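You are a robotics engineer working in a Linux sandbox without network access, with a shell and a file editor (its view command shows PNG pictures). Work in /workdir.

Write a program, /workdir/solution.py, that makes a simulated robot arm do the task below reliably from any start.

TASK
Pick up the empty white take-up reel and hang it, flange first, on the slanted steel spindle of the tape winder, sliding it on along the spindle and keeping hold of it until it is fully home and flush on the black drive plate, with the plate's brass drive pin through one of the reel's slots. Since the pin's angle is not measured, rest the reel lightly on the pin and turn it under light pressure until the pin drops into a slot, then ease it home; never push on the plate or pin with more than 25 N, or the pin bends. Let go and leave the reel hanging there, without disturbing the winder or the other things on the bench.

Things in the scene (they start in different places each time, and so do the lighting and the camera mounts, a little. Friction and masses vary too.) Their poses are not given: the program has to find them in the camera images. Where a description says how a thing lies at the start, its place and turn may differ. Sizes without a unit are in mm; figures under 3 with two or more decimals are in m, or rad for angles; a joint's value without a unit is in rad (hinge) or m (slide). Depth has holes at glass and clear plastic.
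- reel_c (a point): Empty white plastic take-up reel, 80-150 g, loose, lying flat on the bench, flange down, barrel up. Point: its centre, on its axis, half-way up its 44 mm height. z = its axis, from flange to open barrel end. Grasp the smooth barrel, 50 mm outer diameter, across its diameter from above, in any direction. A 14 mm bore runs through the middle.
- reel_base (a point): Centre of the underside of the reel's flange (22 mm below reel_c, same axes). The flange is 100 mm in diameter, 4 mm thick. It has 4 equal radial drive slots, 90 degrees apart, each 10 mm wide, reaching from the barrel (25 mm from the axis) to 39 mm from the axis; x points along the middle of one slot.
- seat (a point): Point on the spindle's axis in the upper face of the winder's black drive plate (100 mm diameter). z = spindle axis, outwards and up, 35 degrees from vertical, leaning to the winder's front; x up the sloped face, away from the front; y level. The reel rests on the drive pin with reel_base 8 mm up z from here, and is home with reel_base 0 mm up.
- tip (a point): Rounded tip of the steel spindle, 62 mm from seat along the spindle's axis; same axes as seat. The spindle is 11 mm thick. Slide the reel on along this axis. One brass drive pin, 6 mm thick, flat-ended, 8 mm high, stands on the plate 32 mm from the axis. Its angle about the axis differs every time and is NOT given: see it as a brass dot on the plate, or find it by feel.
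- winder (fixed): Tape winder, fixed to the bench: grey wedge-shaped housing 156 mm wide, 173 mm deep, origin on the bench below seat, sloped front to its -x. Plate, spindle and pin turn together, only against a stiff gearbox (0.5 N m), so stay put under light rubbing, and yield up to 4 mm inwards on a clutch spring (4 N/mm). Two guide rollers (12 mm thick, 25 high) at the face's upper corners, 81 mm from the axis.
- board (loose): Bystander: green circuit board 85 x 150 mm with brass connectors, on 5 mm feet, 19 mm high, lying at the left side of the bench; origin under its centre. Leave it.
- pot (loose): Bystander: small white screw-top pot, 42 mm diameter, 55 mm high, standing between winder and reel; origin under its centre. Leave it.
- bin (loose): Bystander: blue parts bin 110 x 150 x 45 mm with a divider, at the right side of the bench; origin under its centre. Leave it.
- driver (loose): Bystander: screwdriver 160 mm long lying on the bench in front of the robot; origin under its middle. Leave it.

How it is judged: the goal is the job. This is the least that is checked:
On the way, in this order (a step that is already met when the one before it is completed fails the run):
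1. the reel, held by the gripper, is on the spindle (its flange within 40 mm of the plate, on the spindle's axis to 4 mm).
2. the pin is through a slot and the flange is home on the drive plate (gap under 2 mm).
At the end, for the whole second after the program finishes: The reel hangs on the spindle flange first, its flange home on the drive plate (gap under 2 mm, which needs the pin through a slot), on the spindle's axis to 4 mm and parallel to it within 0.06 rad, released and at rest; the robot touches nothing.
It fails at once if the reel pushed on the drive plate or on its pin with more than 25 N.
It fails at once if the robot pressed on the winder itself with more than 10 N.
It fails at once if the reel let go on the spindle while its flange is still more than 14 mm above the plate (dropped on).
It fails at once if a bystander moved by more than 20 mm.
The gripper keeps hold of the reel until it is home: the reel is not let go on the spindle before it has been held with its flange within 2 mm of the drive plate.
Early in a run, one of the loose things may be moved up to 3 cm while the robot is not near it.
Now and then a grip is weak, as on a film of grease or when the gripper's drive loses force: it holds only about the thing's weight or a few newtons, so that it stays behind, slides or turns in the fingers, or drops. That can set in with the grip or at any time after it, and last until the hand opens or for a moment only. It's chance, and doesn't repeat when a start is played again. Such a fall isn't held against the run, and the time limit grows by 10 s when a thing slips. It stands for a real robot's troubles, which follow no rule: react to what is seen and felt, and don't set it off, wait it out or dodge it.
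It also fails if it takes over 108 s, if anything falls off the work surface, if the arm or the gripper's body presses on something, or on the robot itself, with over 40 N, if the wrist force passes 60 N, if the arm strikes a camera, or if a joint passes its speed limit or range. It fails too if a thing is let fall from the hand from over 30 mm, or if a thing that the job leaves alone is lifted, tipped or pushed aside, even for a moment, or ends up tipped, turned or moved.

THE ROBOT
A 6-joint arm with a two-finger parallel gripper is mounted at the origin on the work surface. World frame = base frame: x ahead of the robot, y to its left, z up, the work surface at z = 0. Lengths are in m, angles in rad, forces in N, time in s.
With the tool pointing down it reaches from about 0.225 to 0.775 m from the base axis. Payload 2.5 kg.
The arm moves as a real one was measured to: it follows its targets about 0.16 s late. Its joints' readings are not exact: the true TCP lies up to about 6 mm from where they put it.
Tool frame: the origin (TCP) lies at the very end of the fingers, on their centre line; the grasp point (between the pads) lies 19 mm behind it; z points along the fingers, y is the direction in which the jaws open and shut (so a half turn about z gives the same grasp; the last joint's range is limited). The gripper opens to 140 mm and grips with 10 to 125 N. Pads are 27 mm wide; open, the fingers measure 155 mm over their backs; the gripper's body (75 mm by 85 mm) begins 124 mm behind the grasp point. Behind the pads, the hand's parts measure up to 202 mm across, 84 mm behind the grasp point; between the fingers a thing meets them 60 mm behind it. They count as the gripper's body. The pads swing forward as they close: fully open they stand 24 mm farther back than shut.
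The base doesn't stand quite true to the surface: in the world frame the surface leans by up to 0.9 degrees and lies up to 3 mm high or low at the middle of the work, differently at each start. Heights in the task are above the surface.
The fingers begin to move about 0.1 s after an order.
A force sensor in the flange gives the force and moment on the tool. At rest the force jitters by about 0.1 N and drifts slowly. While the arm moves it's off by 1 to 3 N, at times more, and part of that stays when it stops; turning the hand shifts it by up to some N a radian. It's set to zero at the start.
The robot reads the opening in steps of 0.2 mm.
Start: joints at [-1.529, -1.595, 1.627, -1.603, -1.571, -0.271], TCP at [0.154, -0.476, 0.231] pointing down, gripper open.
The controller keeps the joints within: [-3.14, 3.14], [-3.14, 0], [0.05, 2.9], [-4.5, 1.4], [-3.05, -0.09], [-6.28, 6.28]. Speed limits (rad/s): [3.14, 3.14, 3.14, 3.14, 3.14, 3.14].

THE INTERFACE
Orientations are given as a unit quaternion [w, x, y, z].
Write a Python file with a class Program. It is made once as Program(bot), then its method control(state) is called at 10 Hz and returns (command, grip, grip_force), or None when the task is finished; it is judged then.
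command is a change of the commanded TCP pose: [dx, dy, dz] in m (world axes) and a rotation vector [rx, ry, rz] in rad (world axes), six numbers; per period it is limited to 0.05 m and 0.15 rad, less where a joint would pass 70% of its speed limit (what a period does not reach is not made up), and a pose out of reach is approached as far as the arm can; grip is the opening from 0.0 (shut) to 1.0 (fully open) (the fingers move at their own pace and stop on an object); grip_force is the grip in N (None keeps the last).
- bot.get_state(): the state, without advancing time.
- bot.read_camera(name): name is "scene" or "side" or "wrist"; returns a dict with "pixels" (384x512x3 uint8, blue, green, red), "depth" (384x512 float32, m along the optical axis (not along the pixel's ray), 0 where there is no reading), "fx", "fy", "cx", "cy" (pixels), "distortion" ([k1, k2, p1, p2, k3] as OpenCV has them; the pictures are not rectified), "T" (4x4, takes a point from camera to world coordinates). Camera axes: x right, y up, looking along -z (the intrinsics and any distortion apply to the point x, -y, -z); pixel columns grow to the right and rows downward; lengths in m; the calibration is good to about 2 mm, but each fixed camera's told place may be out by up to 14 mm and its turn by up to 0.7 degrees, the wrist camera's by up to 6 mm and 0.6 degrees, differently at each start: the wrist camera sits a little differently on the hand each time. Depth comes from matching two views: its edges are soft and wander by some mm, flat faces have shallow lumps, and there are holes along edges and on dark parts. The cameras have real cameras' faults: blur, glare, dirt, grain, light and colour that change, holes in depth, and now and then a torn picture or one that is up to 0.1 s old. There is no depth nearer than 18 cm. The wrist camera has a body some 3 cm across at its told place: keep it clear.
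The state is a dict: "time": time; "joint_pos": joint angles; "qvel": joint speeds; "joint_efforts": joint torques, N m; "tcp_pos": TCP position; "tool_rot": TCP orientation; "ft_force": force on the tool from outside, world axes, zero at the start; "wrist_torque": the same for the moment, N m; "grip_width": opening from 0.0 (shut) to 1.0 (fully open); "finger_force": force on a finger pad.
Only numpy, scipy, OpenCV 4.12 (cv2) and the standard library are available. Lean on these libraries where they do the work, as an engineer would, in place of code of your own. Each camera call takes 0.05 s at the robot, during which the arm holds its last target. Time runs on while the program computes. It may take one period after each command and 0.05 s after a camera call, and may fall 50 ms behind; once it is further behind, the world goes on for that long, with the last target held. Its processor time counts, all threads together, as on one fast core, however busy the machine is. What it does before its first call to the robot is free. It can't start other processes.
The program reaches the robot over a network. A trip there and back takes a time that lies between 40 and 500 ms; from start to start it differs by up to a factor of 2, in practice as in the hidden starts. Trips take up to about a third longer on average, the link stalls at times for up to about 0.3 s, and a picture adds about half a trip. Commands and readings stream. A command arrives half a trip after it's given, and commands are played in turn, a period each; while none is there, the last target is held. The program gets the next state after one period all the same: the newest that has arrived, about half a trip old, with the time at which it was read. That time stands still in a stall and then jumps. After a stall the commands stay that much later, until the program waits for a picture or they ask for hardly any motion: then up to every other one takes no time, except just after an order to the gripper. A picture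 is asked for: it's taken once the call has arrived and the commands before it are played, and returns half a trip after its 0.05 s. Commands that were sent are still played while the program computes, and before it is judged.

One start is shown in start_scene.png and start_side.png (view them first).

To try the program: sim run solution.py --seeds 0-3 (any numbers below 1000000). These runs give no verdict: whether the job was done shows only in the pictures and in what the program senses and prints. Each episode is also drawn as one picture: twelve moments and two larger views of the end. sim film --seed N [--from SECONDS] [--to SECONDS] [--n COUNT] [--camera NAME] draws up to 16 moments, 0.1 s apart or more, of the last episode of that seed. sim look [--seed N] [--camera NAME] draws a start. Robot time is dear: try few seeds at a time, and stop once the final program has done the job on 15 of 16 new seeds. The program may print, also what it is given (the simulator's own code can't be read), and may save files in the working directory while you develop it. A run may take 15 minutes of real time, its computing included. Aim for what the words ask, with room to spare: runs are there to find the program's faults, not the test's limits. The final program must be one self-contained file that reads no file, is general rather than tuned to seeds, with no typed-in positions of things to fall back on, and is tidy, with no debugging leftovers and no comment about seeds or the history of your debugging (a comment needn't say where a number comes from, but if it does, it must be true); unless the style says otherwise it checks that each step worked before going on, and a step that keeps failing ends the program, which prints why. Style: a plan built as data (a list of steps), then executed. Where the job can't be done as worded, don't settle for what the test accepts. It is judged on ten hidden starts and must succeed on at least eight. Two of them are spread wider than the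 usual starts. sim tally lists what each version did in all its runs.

```bash
cd /workdir; ls -la; sim --help; nproc; python3 -c "import scipy,numpy;print(scipy.__version__,numpy.__version__)"
```

View /workdir/start_scene.png

View /workdir/start_side.png

```text
total 792
drwxr-xr-x  3 agent agent   4096 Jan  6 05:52 .
drwxr-xr-x 23 root  root    4096 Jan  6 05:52 ..
drwxr-xr-x  2 agent agent   4096 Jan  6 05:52 pics
-rw-r--r--  1 agent agent 440969 Jan  1  1970 start_scene.png
-rw-r--r--  1 agent agent 352293 Jan  1  1970 start_side.png
usage: sim [-h] {run,look,film,tally} ...

positional arguments:
  {run,look,film,tally}

options:
  -h, --help            show this help message and exit
4
1.16.1 2.3.5
```

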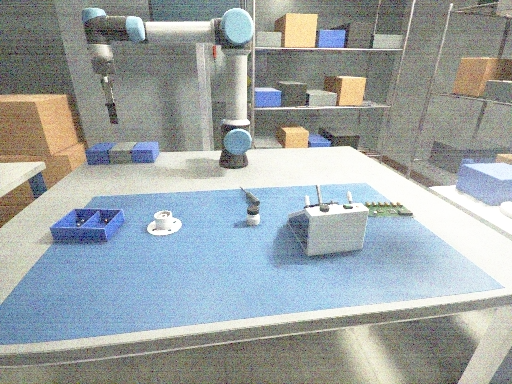

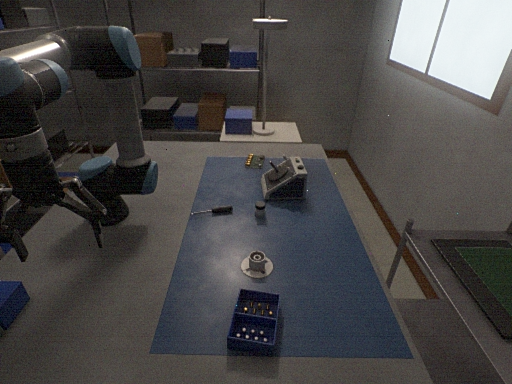

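```bash
cd /workdir; for c in run look film tally; do sim $c --help; done; ls pics; sim tally; sim look --seed 1 --camera wrist
```

```text
usage: sim run [-h] [--seeds SEEDS] [--film] program

positional arguments:
  program

options:
  -h, --help     show this help message and exit
  --seeds SEEDS
  --film
usage: sim look [-h] [--seed SEED] [--camera CAMERA]

options:
  -h, --help       show this help message and exit
  --seed SEED
  --camera CAMERA
usage: sim film [-h] [--seed SEED] [--from START] [--to STOP] [--n N]
                [--camera CAMERA]

options:
  -h, --help       show this help message and exit
  --seed SEED
  --from START
  --to STOP
  --n N
  --camera CAMERA
usage: sim tally [-h] [program]

positional arguments:
  program

options:
  -h, --help  show this help message and exit
no runs yet
picture: /workdir/pics/look_1.png
```

View /workdir/pics/look_1.png

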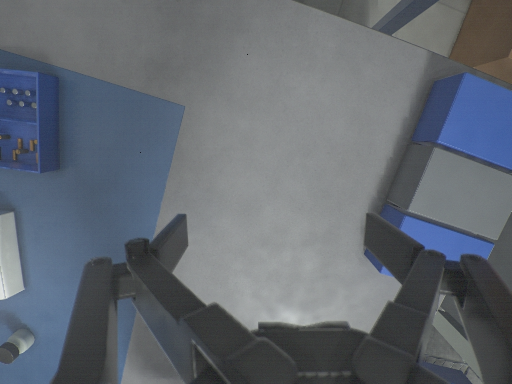

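```bash
cd /workdir; mkdir -p dev data; cat > dev/probe0.py <<'E'
import numpy as np, pickle, time
from scipy.spatial.transform import Rotation as Rot
np.set_printoptions(precision=4,suppress=True)
class Program:
    def __init__(s,bot):
        s.bot=bot; s.log=[]; s.g=s.run()
    def control(s,st):
        s.st=st
        return next(s.g,None)
    def run(s):
        print(s.st)
        for n in ('scene','side','wrist'):
            c=s.bot.read_camera(n); st=s.bot.get_state(); s.log.append((n,c,st)); print(n,st['time'],{k:v for k,v in c.items() if k not in('pixels','depth')})
        for i in range(10):
            yield [0.02,0.02,0.012,0,0,0],1.0,None
            print(s.st['time'],s.st['tcp_pos'],s.st['ft_force'])
        for i in range(10):
            yield [0.0,0.0,0.0,0,0,0],1.0,None
            print(s.st['time'],s.st['tcp_pos'],s.st['ft_force'])
        c=s.bot.read_camera('wrist'); s.log.append(('wrist',c,s.bot.get_state()))
        pickle.dump(s.log,open('data/p0_%d.pkl'%(time.time()*10%1e6),'wb'))
E
sim run dev/probe0.py --seeds 0; ls data pics
```

```text
seed 0: ran (6.27 s)
  peaks (forces smoothed over 0.04 s; joint_speed as a share of its limit): {'wrist_N': 2.27, 'joint_speed': 0.2}
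  printed:
    {'time': 0.0, 'joint_pos': array([-1.5293, -1.5945,  1.6272, -1.6035, -1.5708, -0.2713]), 'qvel': array([ 0.0021, -0.0008, -0.004 , -0.0019, -0.0036, -0.0005]), 'joint_efforts': array([ -0.1297, -22.6501, -23.7226,  -2.6516,  -0.0056,   0.0017]), 'tcp_pos': array([ 0.1539, -0.4757,  0.2312]), 'tool_rot': array([-0.    ,  0.8086, -0.5883, -0.    ]), 'ft_force': array([0., 0., 0.]), 'wrist_torque': array([-0.0001, -0.0011,  0.0007]), 'finger_force': 0.0, 'grip_width': 1.0004285714285712}
    scene 0.4917 {'fx': 270.992, 'fy': 270.25600000000003, 'cx': 253.12399999999997, 'cy': 185.908, 'distortion': array([ 0.057, -0.05 ,  0.   ,  0.   ,  0.   ]), 'T': array([[ 0.1179, -0.4222,  0.8988,  1.3075],
           [ 0.9928,  0.0329, -0.1147, -0.0934],
           [ 0.0189,  0.9059,  0.423 ,  0.4828],
           [ 0.    ,  0.    ,  0.    ,  1.    ]])}
    side 1.2583 {'fx': 314.92800000000005, 'fy': 314.112, 'cx': 248.756, 'cy': 193.3, 'distortion': array([-0.0514,  0.0538, -0.0002,  0.0007, -0.0175]), 'T': array([[ 0.9999, -0.0098,  0.0121,  0.5456],
           [ 0.0154,  0.5048, -0.8631, -0.9868],
           [ 0.0023,  0.8632,  0.5048,  0.6837],
           [ 0.    ,  0.    ,  0.    ,  1.    ]])}
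    wrist 1.9167 {'fx': 266.9866666666667, 'fy': 270.7733333333333, 'cx': 255.5, 'cy': 191.5, 'distortion': array([-0.0428, -0.001 ,  0.    ,  0.    ,  0.    ]), 'T': array([[-0.9512,  0.3016,  0.0656,  0.1935],
           [-0.3086, -0.9292, -0.2034, -0.5376],
           [-0.0004, -0.2137,  0.9769,  0.4555],
           [ 0.    ,  0.    ,  0.    ,  1.    ]])}
    2.0 [ 0.1539 -0.4757  0.2312] [ 0.0242 -0.2754  0.321 ]
    2.1 [ 0.1539 -0.4757  0.2312] [ 0.1145 -0.0871 -0.0018]
    2.2333 [ 0.1539 -0.4757  0.2312] [-0.0192  0.2457 -0.1653]
    2.2917 [ 0.1539 -0.4757  0.2312] [-0.2837  0.3705 -0.2832]
    2.45 [ 0.1551 -0.4744  0.2318] [-2.1609 -1.0985 -1.5086]
    2.5 [ 0.1594 -0.4702  0.2342] [-2.2041 -1.6284 -1.338 ]
    2.5917 [ 0.1729 -0.4572  0.2422] [-1.7368 -0.8649 -0.5974]
    2.6917 [ 0.1914 -0.4393  0.2534] [-0.9882 -0.3213 -0.629 ]
    2.825 [ 0.2174 -0.4135  0.269 ] [-0.4552  0.6377  0.1546]
    2.95 [ 0.2404 -0.3905  0.2829] [1.8611 1.5679 1.2758]
    3.05 [ 0.2522 -0.3782  0.29  ] [-1.0787 -1.8004 -0.1386]
    3.0917 [ 0.258  -0.3723  0.2934] [-0.9668  0.8328 -0.3499]
    3.225 [ 0.2815 -0.3493  0.3074] [-0.5505 -1.7227  0.0929]
    3.3417 [ 0.3043 -0.3267  0.3211] [-0.2323 -1.3413 -0.8266]
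    3.425 [ 0.3209 -0.3102  0.331 ] [-0.982  -0.3717  0.3711]
    3.525 [ 0.3399 -0.2911  0.3426] [ 2.3158  1.5281 -0.1387]
    3.65 [ 0.3508 -0.2794  0.3493] [-0.0377  0.6375 -0.233 ]
    3.6917 [ 0.352  -0.2779  0.3501] [ 0.0274  0.0843 -0.1406]
    3.8417 [ 0.3536 -0.2761  0.351 ] [-0.3952 -0.3663 -0.3668]
    3.9 [ 0.3537 -0.2759  0.3511] [-0.2591 -0.6505 -0.6091]
seed 0 drawn, picture: /workdir/pics/film_1_0.png
1 run
data:
p0_147792.pkl

pics:
film_1_0.png
look_1.png
```

```bash
cd /workdir; cat > dev/probe1.py <<'E'
import numpy as np, pickle, time
from scipy.spatial.transform import Rotation as Rot
np.set_printoptions(precision=4,suppress=True)
DOWN=Rot.from_matrix(np.diag([1,-1,-1.]))
class Program:
    def __init__(s,bot):
        s.bot=bot; s.log=[]; s.g=s.run(); s.grip=1.0
    def control(s,st):
        s.st=st
        return next(s.g,None)
    def move(s,p,R):
        p=np.array(p);d=p-s.p; r=(R*s.R.inv()).as_rotvec()
        n=int(max(4,np.linalg.norm(d)/0.02,np.linalg.norm(r)/0.07))
        u=np.linspace(0,1,n+1);u=(1-np.cos(np.pi*u))/2
        for k in np.diff(u): yield [*(d*k),*(r*k)],s.grip,None
        s.p,s.R=p,R
        for i in range(5): yield [0]*6,s.grip,None
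    def pic(s,n):
        c=s.bot.read_camera(n); st=s.bot.get_state(); s.log.append((n,c,st)); print(n,st['time'],st['tcp_pos'],st['joint_pos'])
    def run(s):
        s.p=s.st['tcp_pos'];s.R=Rot.from_quat(s.st['tool_rot'],scalar_first=True)
        for n in ('scene','side','wrist'): s.pic(n)
        s.grip=0.6
        yield from s.move([0.47,-0.03,0.36],Rot.from_euler('y',-0.15)*DOWN)
        s.pic('wrist')
        yield from s.move([0.42,0.15,0.22],Rot.from_euler('y',-0.61)*DOWN)
        s.pic('wrist')
        yield from s.move([0.48,-0.25,0.17],DOWN)
        s.pic('wrist')
        pickle.dump(s.log,open('data/p1_%.0f.pkl'%(time.time()*1000%1e8),'wb'))
E
sim run dev/probe1.py --seeds 0-3; ls data pics
```

```text
seed 0: ran (13.05 s)
  peaks (forces smoothed over 0.04 s; joint_speed as a share of its limit): {'wrist_N': 1.52, 'joint_speed': 0.4}
  printed:
    scene 0.4917 [ 0.1539 -0.4757  0.2312] [-1.5293 -1.5945  1.6272 -1.6035 -1.5708 -0.2713]
    side 1.2583 [ 0.1539 -0.4757  0.2312] [-1.5293 -1.5945  1.6272 -1.6035 -1.5708 -0.2713]
    wrist 1.9167 [ 0.1539 -0.4757  0.2312] [-1.5293 -1.5945  1.6272 -1.6035 -1.5708 -0.2713]
    wrist 6.0083 [ 0.47 -0.03  0.36] [-0.3965 -1.7574  1.4847 -1.4366 -1.513  -0.3925]
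    wrist 8.3417 [0.42 0.15 0.22] [ 0.0701 -2.1544  2.3417 -2.367  -1.611   0.0575]
    wrist 11.5417 [ 0.48 -0.25  0.17] [-0.7304 -1.4787  1.6643 -1.7564 -1.5708 -0.7304]
seed 1: ran (12.12 s)
  peaks (forces smoothed over 0.04 s; joint_speed as a share of its limit): {'wrist_N': 1.32, 'joint_speed': 0.4}
  printed:
    scene 0.3583 [ 0.1539 -0.4757  0.2312] [-1.5293 -1.5945  1.6272 -1.6035 -1.5708 -0.2713]
    side 0.9667 [ 0.1539 -0.4757  0.2312] [-1.5293 -1.5945  1.6272 -1.6035 -1.5708 -0.2713]
    wrist 1.5167 [ 0.1539 -0.4757  0.2312] [-1.5293 -1.5945  1.6272 -1.6035 -1.5708 -0.2713]
    wrist 5.4 [ 0.47 -0.03  0.36] [-0.3965 -1.7574  1.4847 -1.4366 -1.513  -0.3925]
    wrist 7.575 [0.42 0.15 0.22] [ 0.0702 -2.1544  2.3417 -2.3669 -1.611   0.0576]
    wrist 10.675 [ 0.48 -0.25  0.17] [-0.7304 -1.4787  1.6643 -1.7564 -1.5708 -0.7303]
seed 2: ran (11.27 s)
  peaks (forces smoothed over 0.04 s; joint_speed as a share of its limit): {'wrist_N': 1.44, 'joint_speed': 0.4}
  printed:
    scene 0.3 [ 0.1539 -0.4757  0.2312] [-1.5293 -1.5945  1.6272 -1.6035 -1.5708 -0.2713]
    side 0.7167 [ 0.1539 -0.4758  0.2312] [-1.5293 -1.5945  1.6272 -1.6035 -1.5708 -0.2713]
    wrist 1.1417 [ 0.1539 -0.4757  0.2312] [-1.5293 -1.5945  1.6272 -1.6035 -1.5708 -0.2713]
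    wrist 4.8583 [ 0.47 -0.03  0.36] [-0.3966 -1.7574  1.4847 -1.4366 -1.513  -0.3925]
    wrist 6.85 [0.42 0.15 0.22] [ 0.0701 -2.1545  2.3417 -2.3669 -1.6109  0.0575]
    wrist 9.85 [ 0.48 -0.25  0.17] [-0.7304 -1.4787  1.6643 -1.7564 -1.5708 -0.7304]
seed 3: ran (12.13 s)
  peaks (forces smoothed over 0.04 s; joint_speed as a share of its limit): {'wrist_N': 1.45, 'joint_speed': 0.4}
  printed:
    scene 0.375 [ 0.1539 -0.4757  0.2312] [-1.5293 -1.5945  1.6272 -1.6035 -1.5708 -0.2713]
    side 0.9167 [ 0.1539 -0.4757  0.2312] [-1.5293 -1.5945  1.6272 -1.6035 -1.5708 -0.2713]
    wrist 1.5083 [ 0.1539 -0.4757  0.2312] [-1.5293 -1.5945  1.6272 -1.6035 -1.5708 -0.2713]
    wrist 5.3417 [ 0.47 -0.03  0.36] [-0.3965 -1.7574  1.4847 -1.4366 -1.5131 -0.3925]
    wrist 7.5833 [0.42 0.15 0.22] [ 0.0702 -2.1544  2.3417 -2.3669 -1.611   0.0576]
    wrist 10.6333 [ 0.48 -0.25  0.17] [-0.7304 -1.4787  1.6644 -1.7564 -1.5708 -0.7304]
seed 0 drawn, picture: /workdir/pics/film_5_0.png
seed 1 drawn, picture: /workdir/pics/film_5_1.png
seed 2 drawn, picture: /workdir/pics/film_5_2.png
seed 3 drawn, picture: /workdir/pics/film_5_3.png
4 run
data:
p0_147792.pkl
p1_14884837.pkl
p1_14885142.pkl
p1_14885337.pkl
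p1_14885441.pkl

pics:
film_1_0.png
film_5_0.png
film_5_1.png
film_5_2.png
film_5_3.png
look_1.png
```

```bash
cd /workdir; cat > dev/show.py <<'E'
import pickle,sys,glob,cv2,numpy as np
def cloud(c):
    K=np.array([[c['fx'],0,c['cx']],[0,c['fy'],c['cy']],[0,0,1]])
    u,v=np.meshgrid(np.arange(512.),np.arange(384.))
    n=cv2.undistortPoints(np.dstack([u,v]).reshape(-1,1,2),K,c['distortion']).reshape(384,512,2)
    d=c['depth'];P=np.dstack([n[...,0]*d,-n[...,1]*d,-d])
    return P@c['T'][:3,:3].T+c['T'][:3,3]
if __name__=='__main__':
  for j,f in enumerate(sorted(glob.glob('data/p1_*'))):
    L=pickle.load(open(f,'rb'));a=[];b=[]
    for n,c,st in L[3:]:
        z=cloud(c)[...,2];im=cv2.applyColorMap(np.clip((z+.02)/.15*255,0,255).astype('u1'),cv2.COLORMAP_TURBO);im[c['depth']==0]=0
        a.append(c['pixels']);b.append(im)
    cv2.imwrite('pics/s%d.png'%j,np.vstack([np.hstack(a),np.hstack(b)]))
E
python3 dev/show.py
```

View /workdir/pics/s0.png

View /workdir/pics/s1.png

View /workdir/pics/s2.png

View /workdir/pics/s3.png

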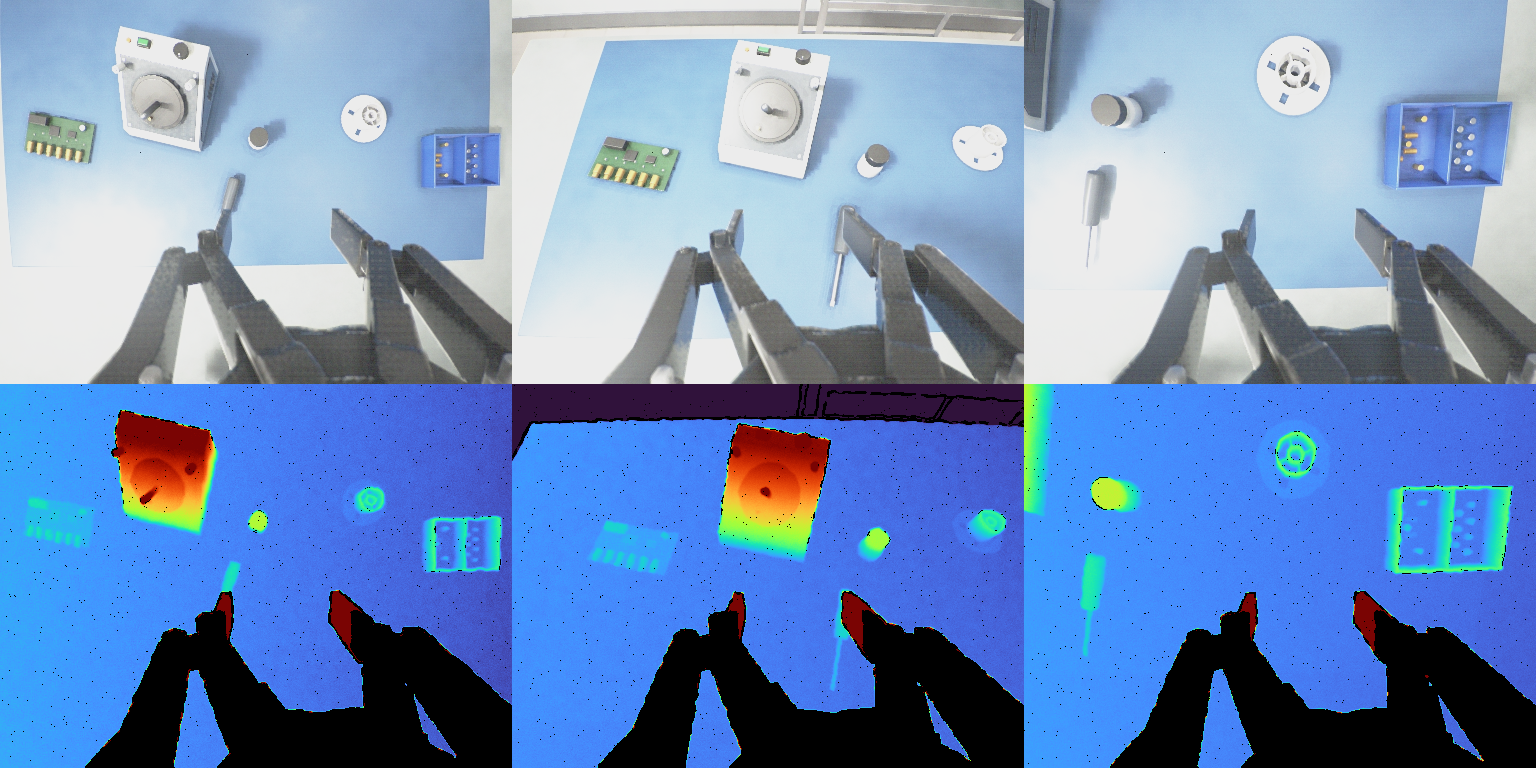

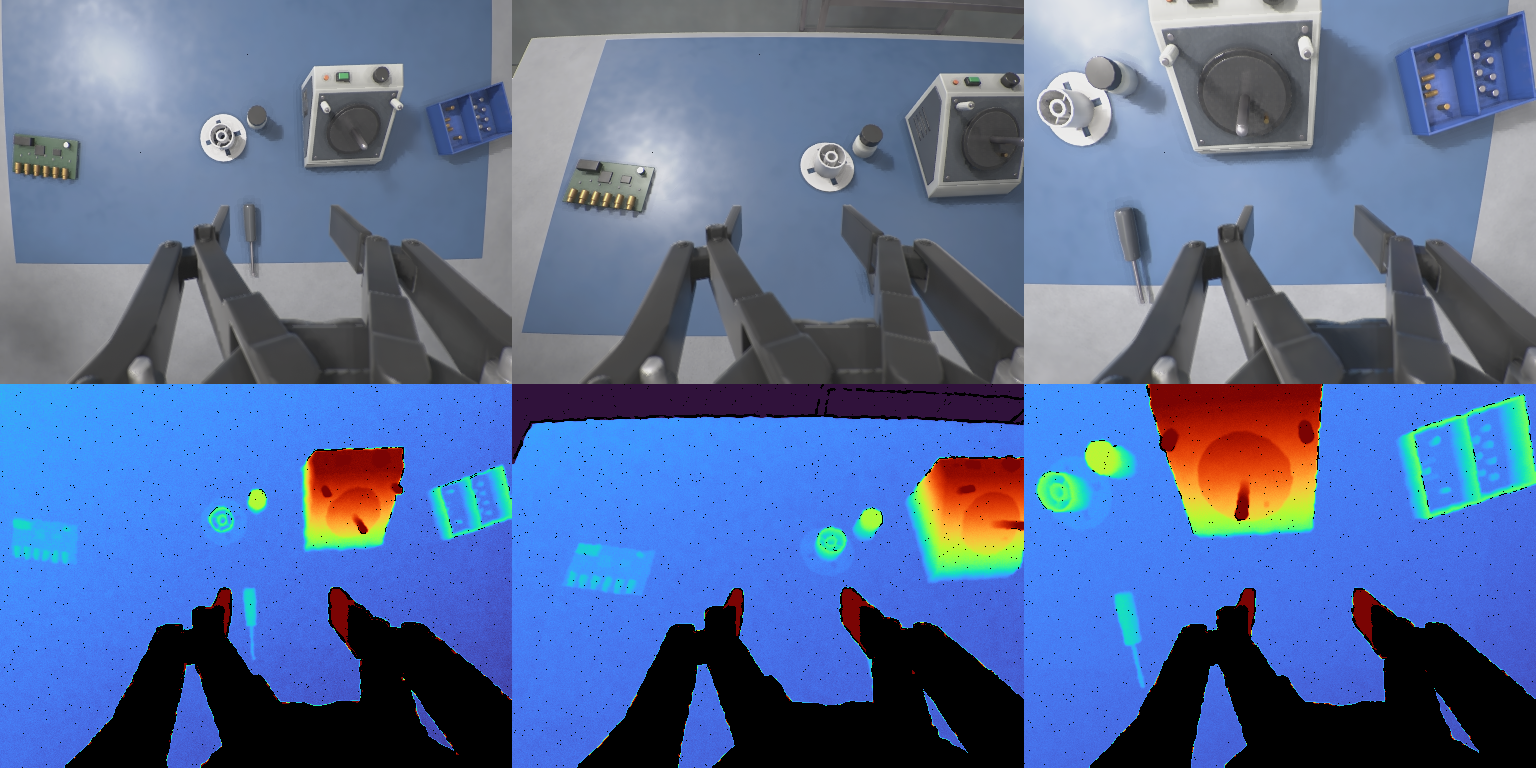

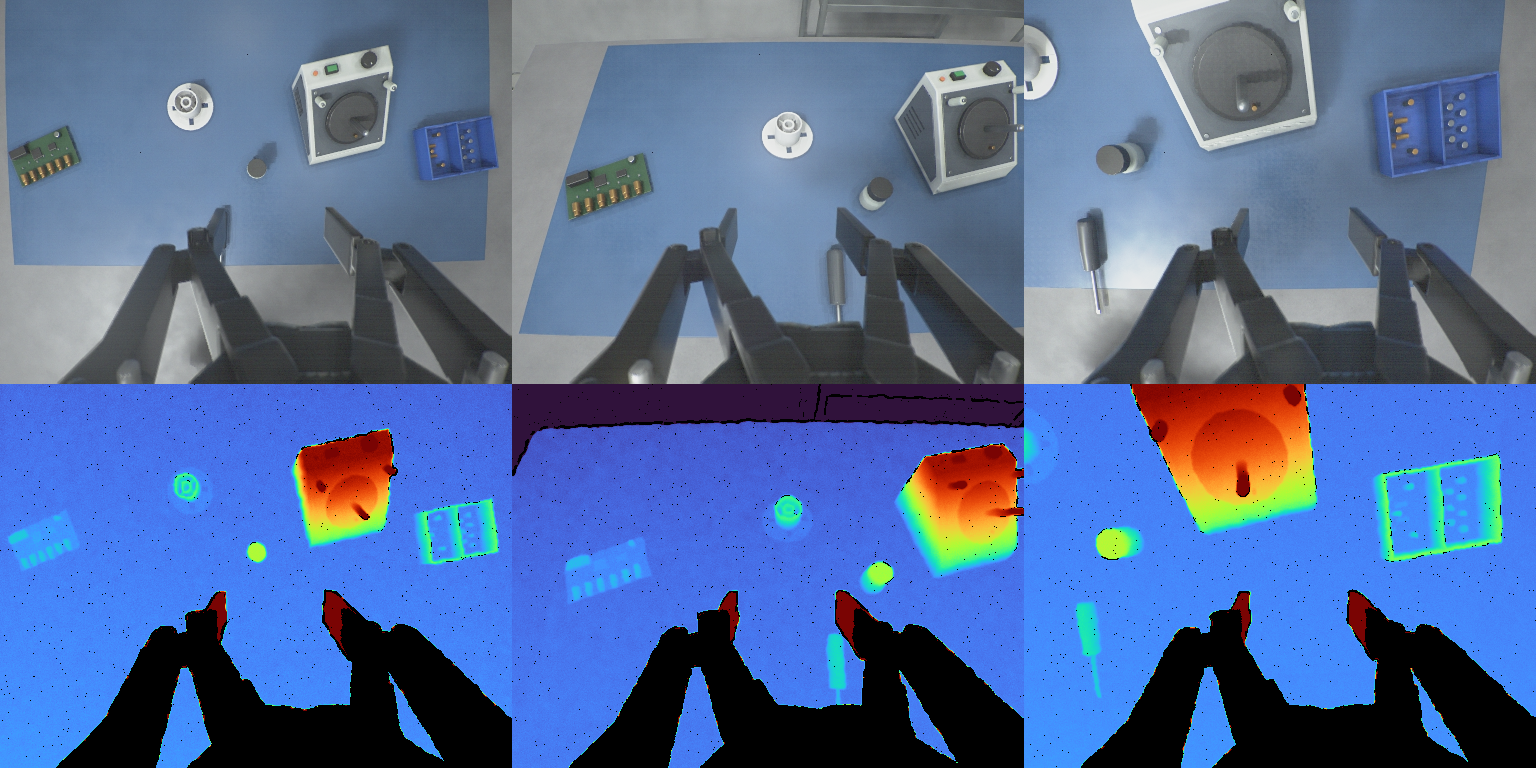

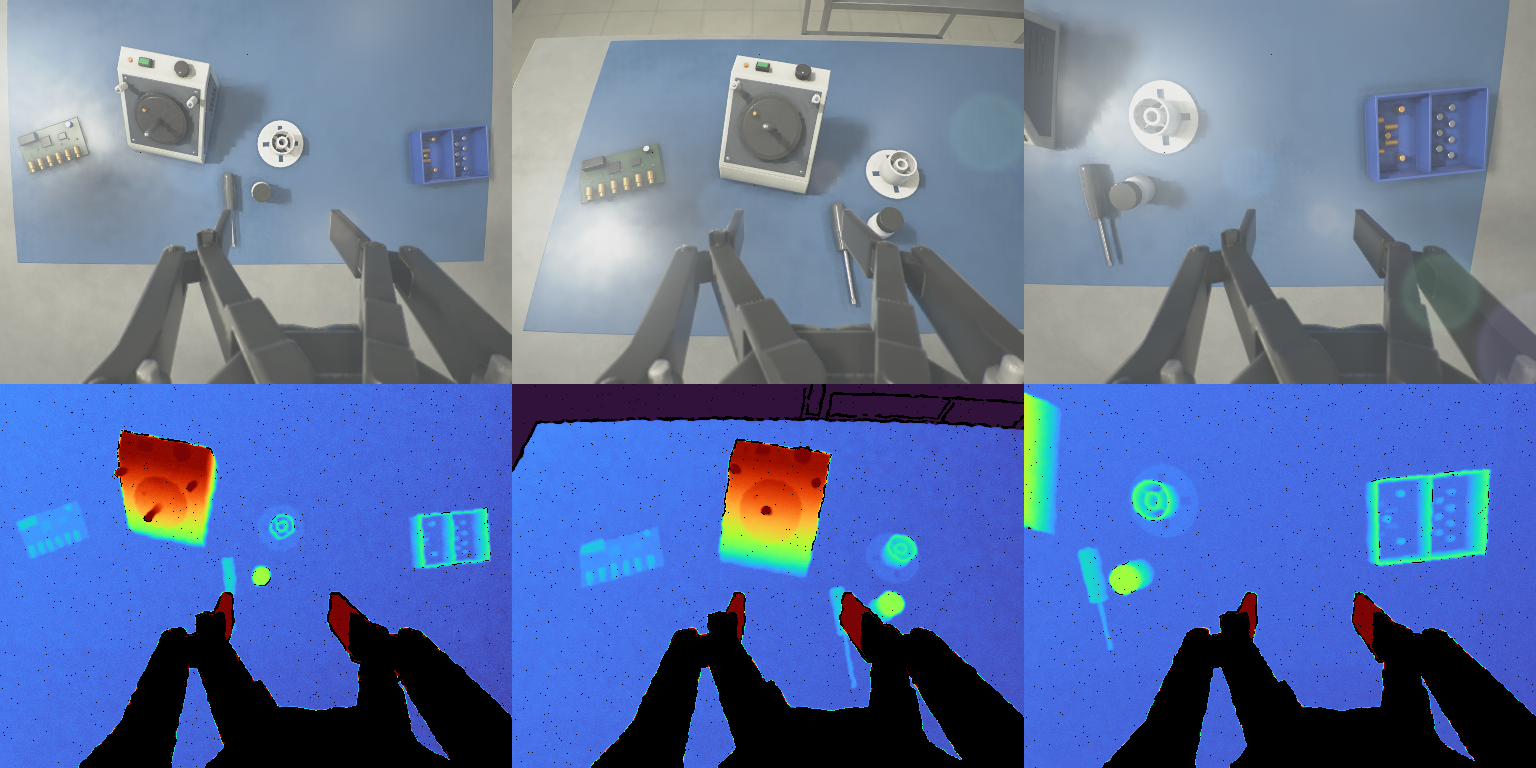

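```bash
cd /workdir; cat > dev/an1.py <<'E'
import sys;sys.path.insert(0,'dev')
from show import *
np.set_printoptions(precision=4,suppress=True)
def plane(P,tol):
    m=np.ones(len(P),bool)
    for t in (8,4,2,1,1,1):
        A=np.c_[P[:,:2],np.ones(len(P))];w=np.linalg.lstsq(A[m],P[m,2],rcond=None)[0];r=P[:,2]-A@w;m=abs(r)<tol*t
    return w,r[m].std()
rows=[]
for j,f in enumerate(sorted(glob.glob('data/p1_*'))):
    L=pickle.load(open(f,'rb'));row=[]
    for n,c,st in L[:2]+L[3:]:
        P=cloud(c);ok=(c['depth']>0)&(abs(P[...,0]-.55)<.25)&(abs(P[...,1])<.55)
        w,s=plane(P[ok&(abs(P[...,2])<.04)],.003)
        h=P[...,2]-P[...,:2]@w[:2]-w[2]
        q=P[ok&(h>.065)&(h<.125)&(c['depth']>.25)]
        print(j,n,'bench',np.degrees(w[:2]),'z@mid %.4f'%(w@[.55,0,1]),'rms %.4f'%s,'maxh %.3f'%np.percentile(h[ok&(h<.19)&(c['depth']>.25)],99.9))
        if n=='wrist':
            im=cv2.applyColorMap(np.clip((h+.005)/.01*255,0,255).astype('u1'),cv2.COLORMAP_TURBO);im[c['depth']==0]=0;row.append(im)
    rows.append(np.hstack(row))
cv2.imwrite('pics/a.png',np.vstack(rows))
E
python3 dev/an1.py
```

View /workdir/pics/a.png

```text
0 scene bench [-0.4778  1.0025] z@mid 0.0185 rms 0.0013 maxh 0.133
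0 side bench [-0.6017  0.7581] z@mid -0.0036 rms 0.0015 maxh 0.133
0 wrist bench [0.0551 0.9479] z@mid 0.0039 rms 0.0011 maxh 0.139
0 wrist bench [-0.0236  0.7615] z@mid 0.0006 rms 0.0009 maxh 0.140
0 wrist bench [0.0565 0.8981] z@mid 0.0079 rms 0.0009 maxh 0.056
1 scene bench [1.0066 0.0352] z@mid -0.0075 rms 0.0013 maxh 0.133
1 side bench [ 1.0429 -0.3713] z@mid -0.0132 rms 0.0015 maxh 0.133
1 wrist bench [0.8849 0.5415] z@mid 0.0031 rms 0.0011 maxh 0.138
1 wrist bench [0.8032 0.4582] z@mid 0.0007 rms 0.0009 maxh 0.138
1 wrist bench [0.9237 0.4763] z@mid 0.0050 rms 0.0009 maxh 0.125
2 scene bench [-0.5996  0.3097] z@mid -0.0077 rms 0.0013 maxh 0.133
2 side bench [-1.0102 -0.1269] z@mid -0.0088 rms 0.0015 maxh 0.133
2 wrist bench [-0.6742  0.0736] z@mid 0.0027 rms 0.0011 maxh 0.138
2 wrist bench [-0.7512 -0.0494] z@mid 0.0001 rms 0.0009 maxh 0.139
2 wrist bench [-0.6461  0.0322] z@mid 0.0044 rms 0.0009 maxh 0.119
3 scene bench [0.1554 1.2512] z@mid -0.0045 rms 0.0013 maxh 0.130
3 side bench [0.6754 0.8918] z@mid 0.0004 rms 0.0015 maxh 0.129
3 wrist bench [0.3423 0.4137] z@mid -0.0003 rms 0.0011 maxh 0.138
3 wrist bench [0.2698 0.5305] z@mid -0.0027 rms 0.0009 maxh 0.141
3 wrist bench [0.3512 0.2963] z@mid 0.0004 rms 0.0009 maxh 0.062
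```

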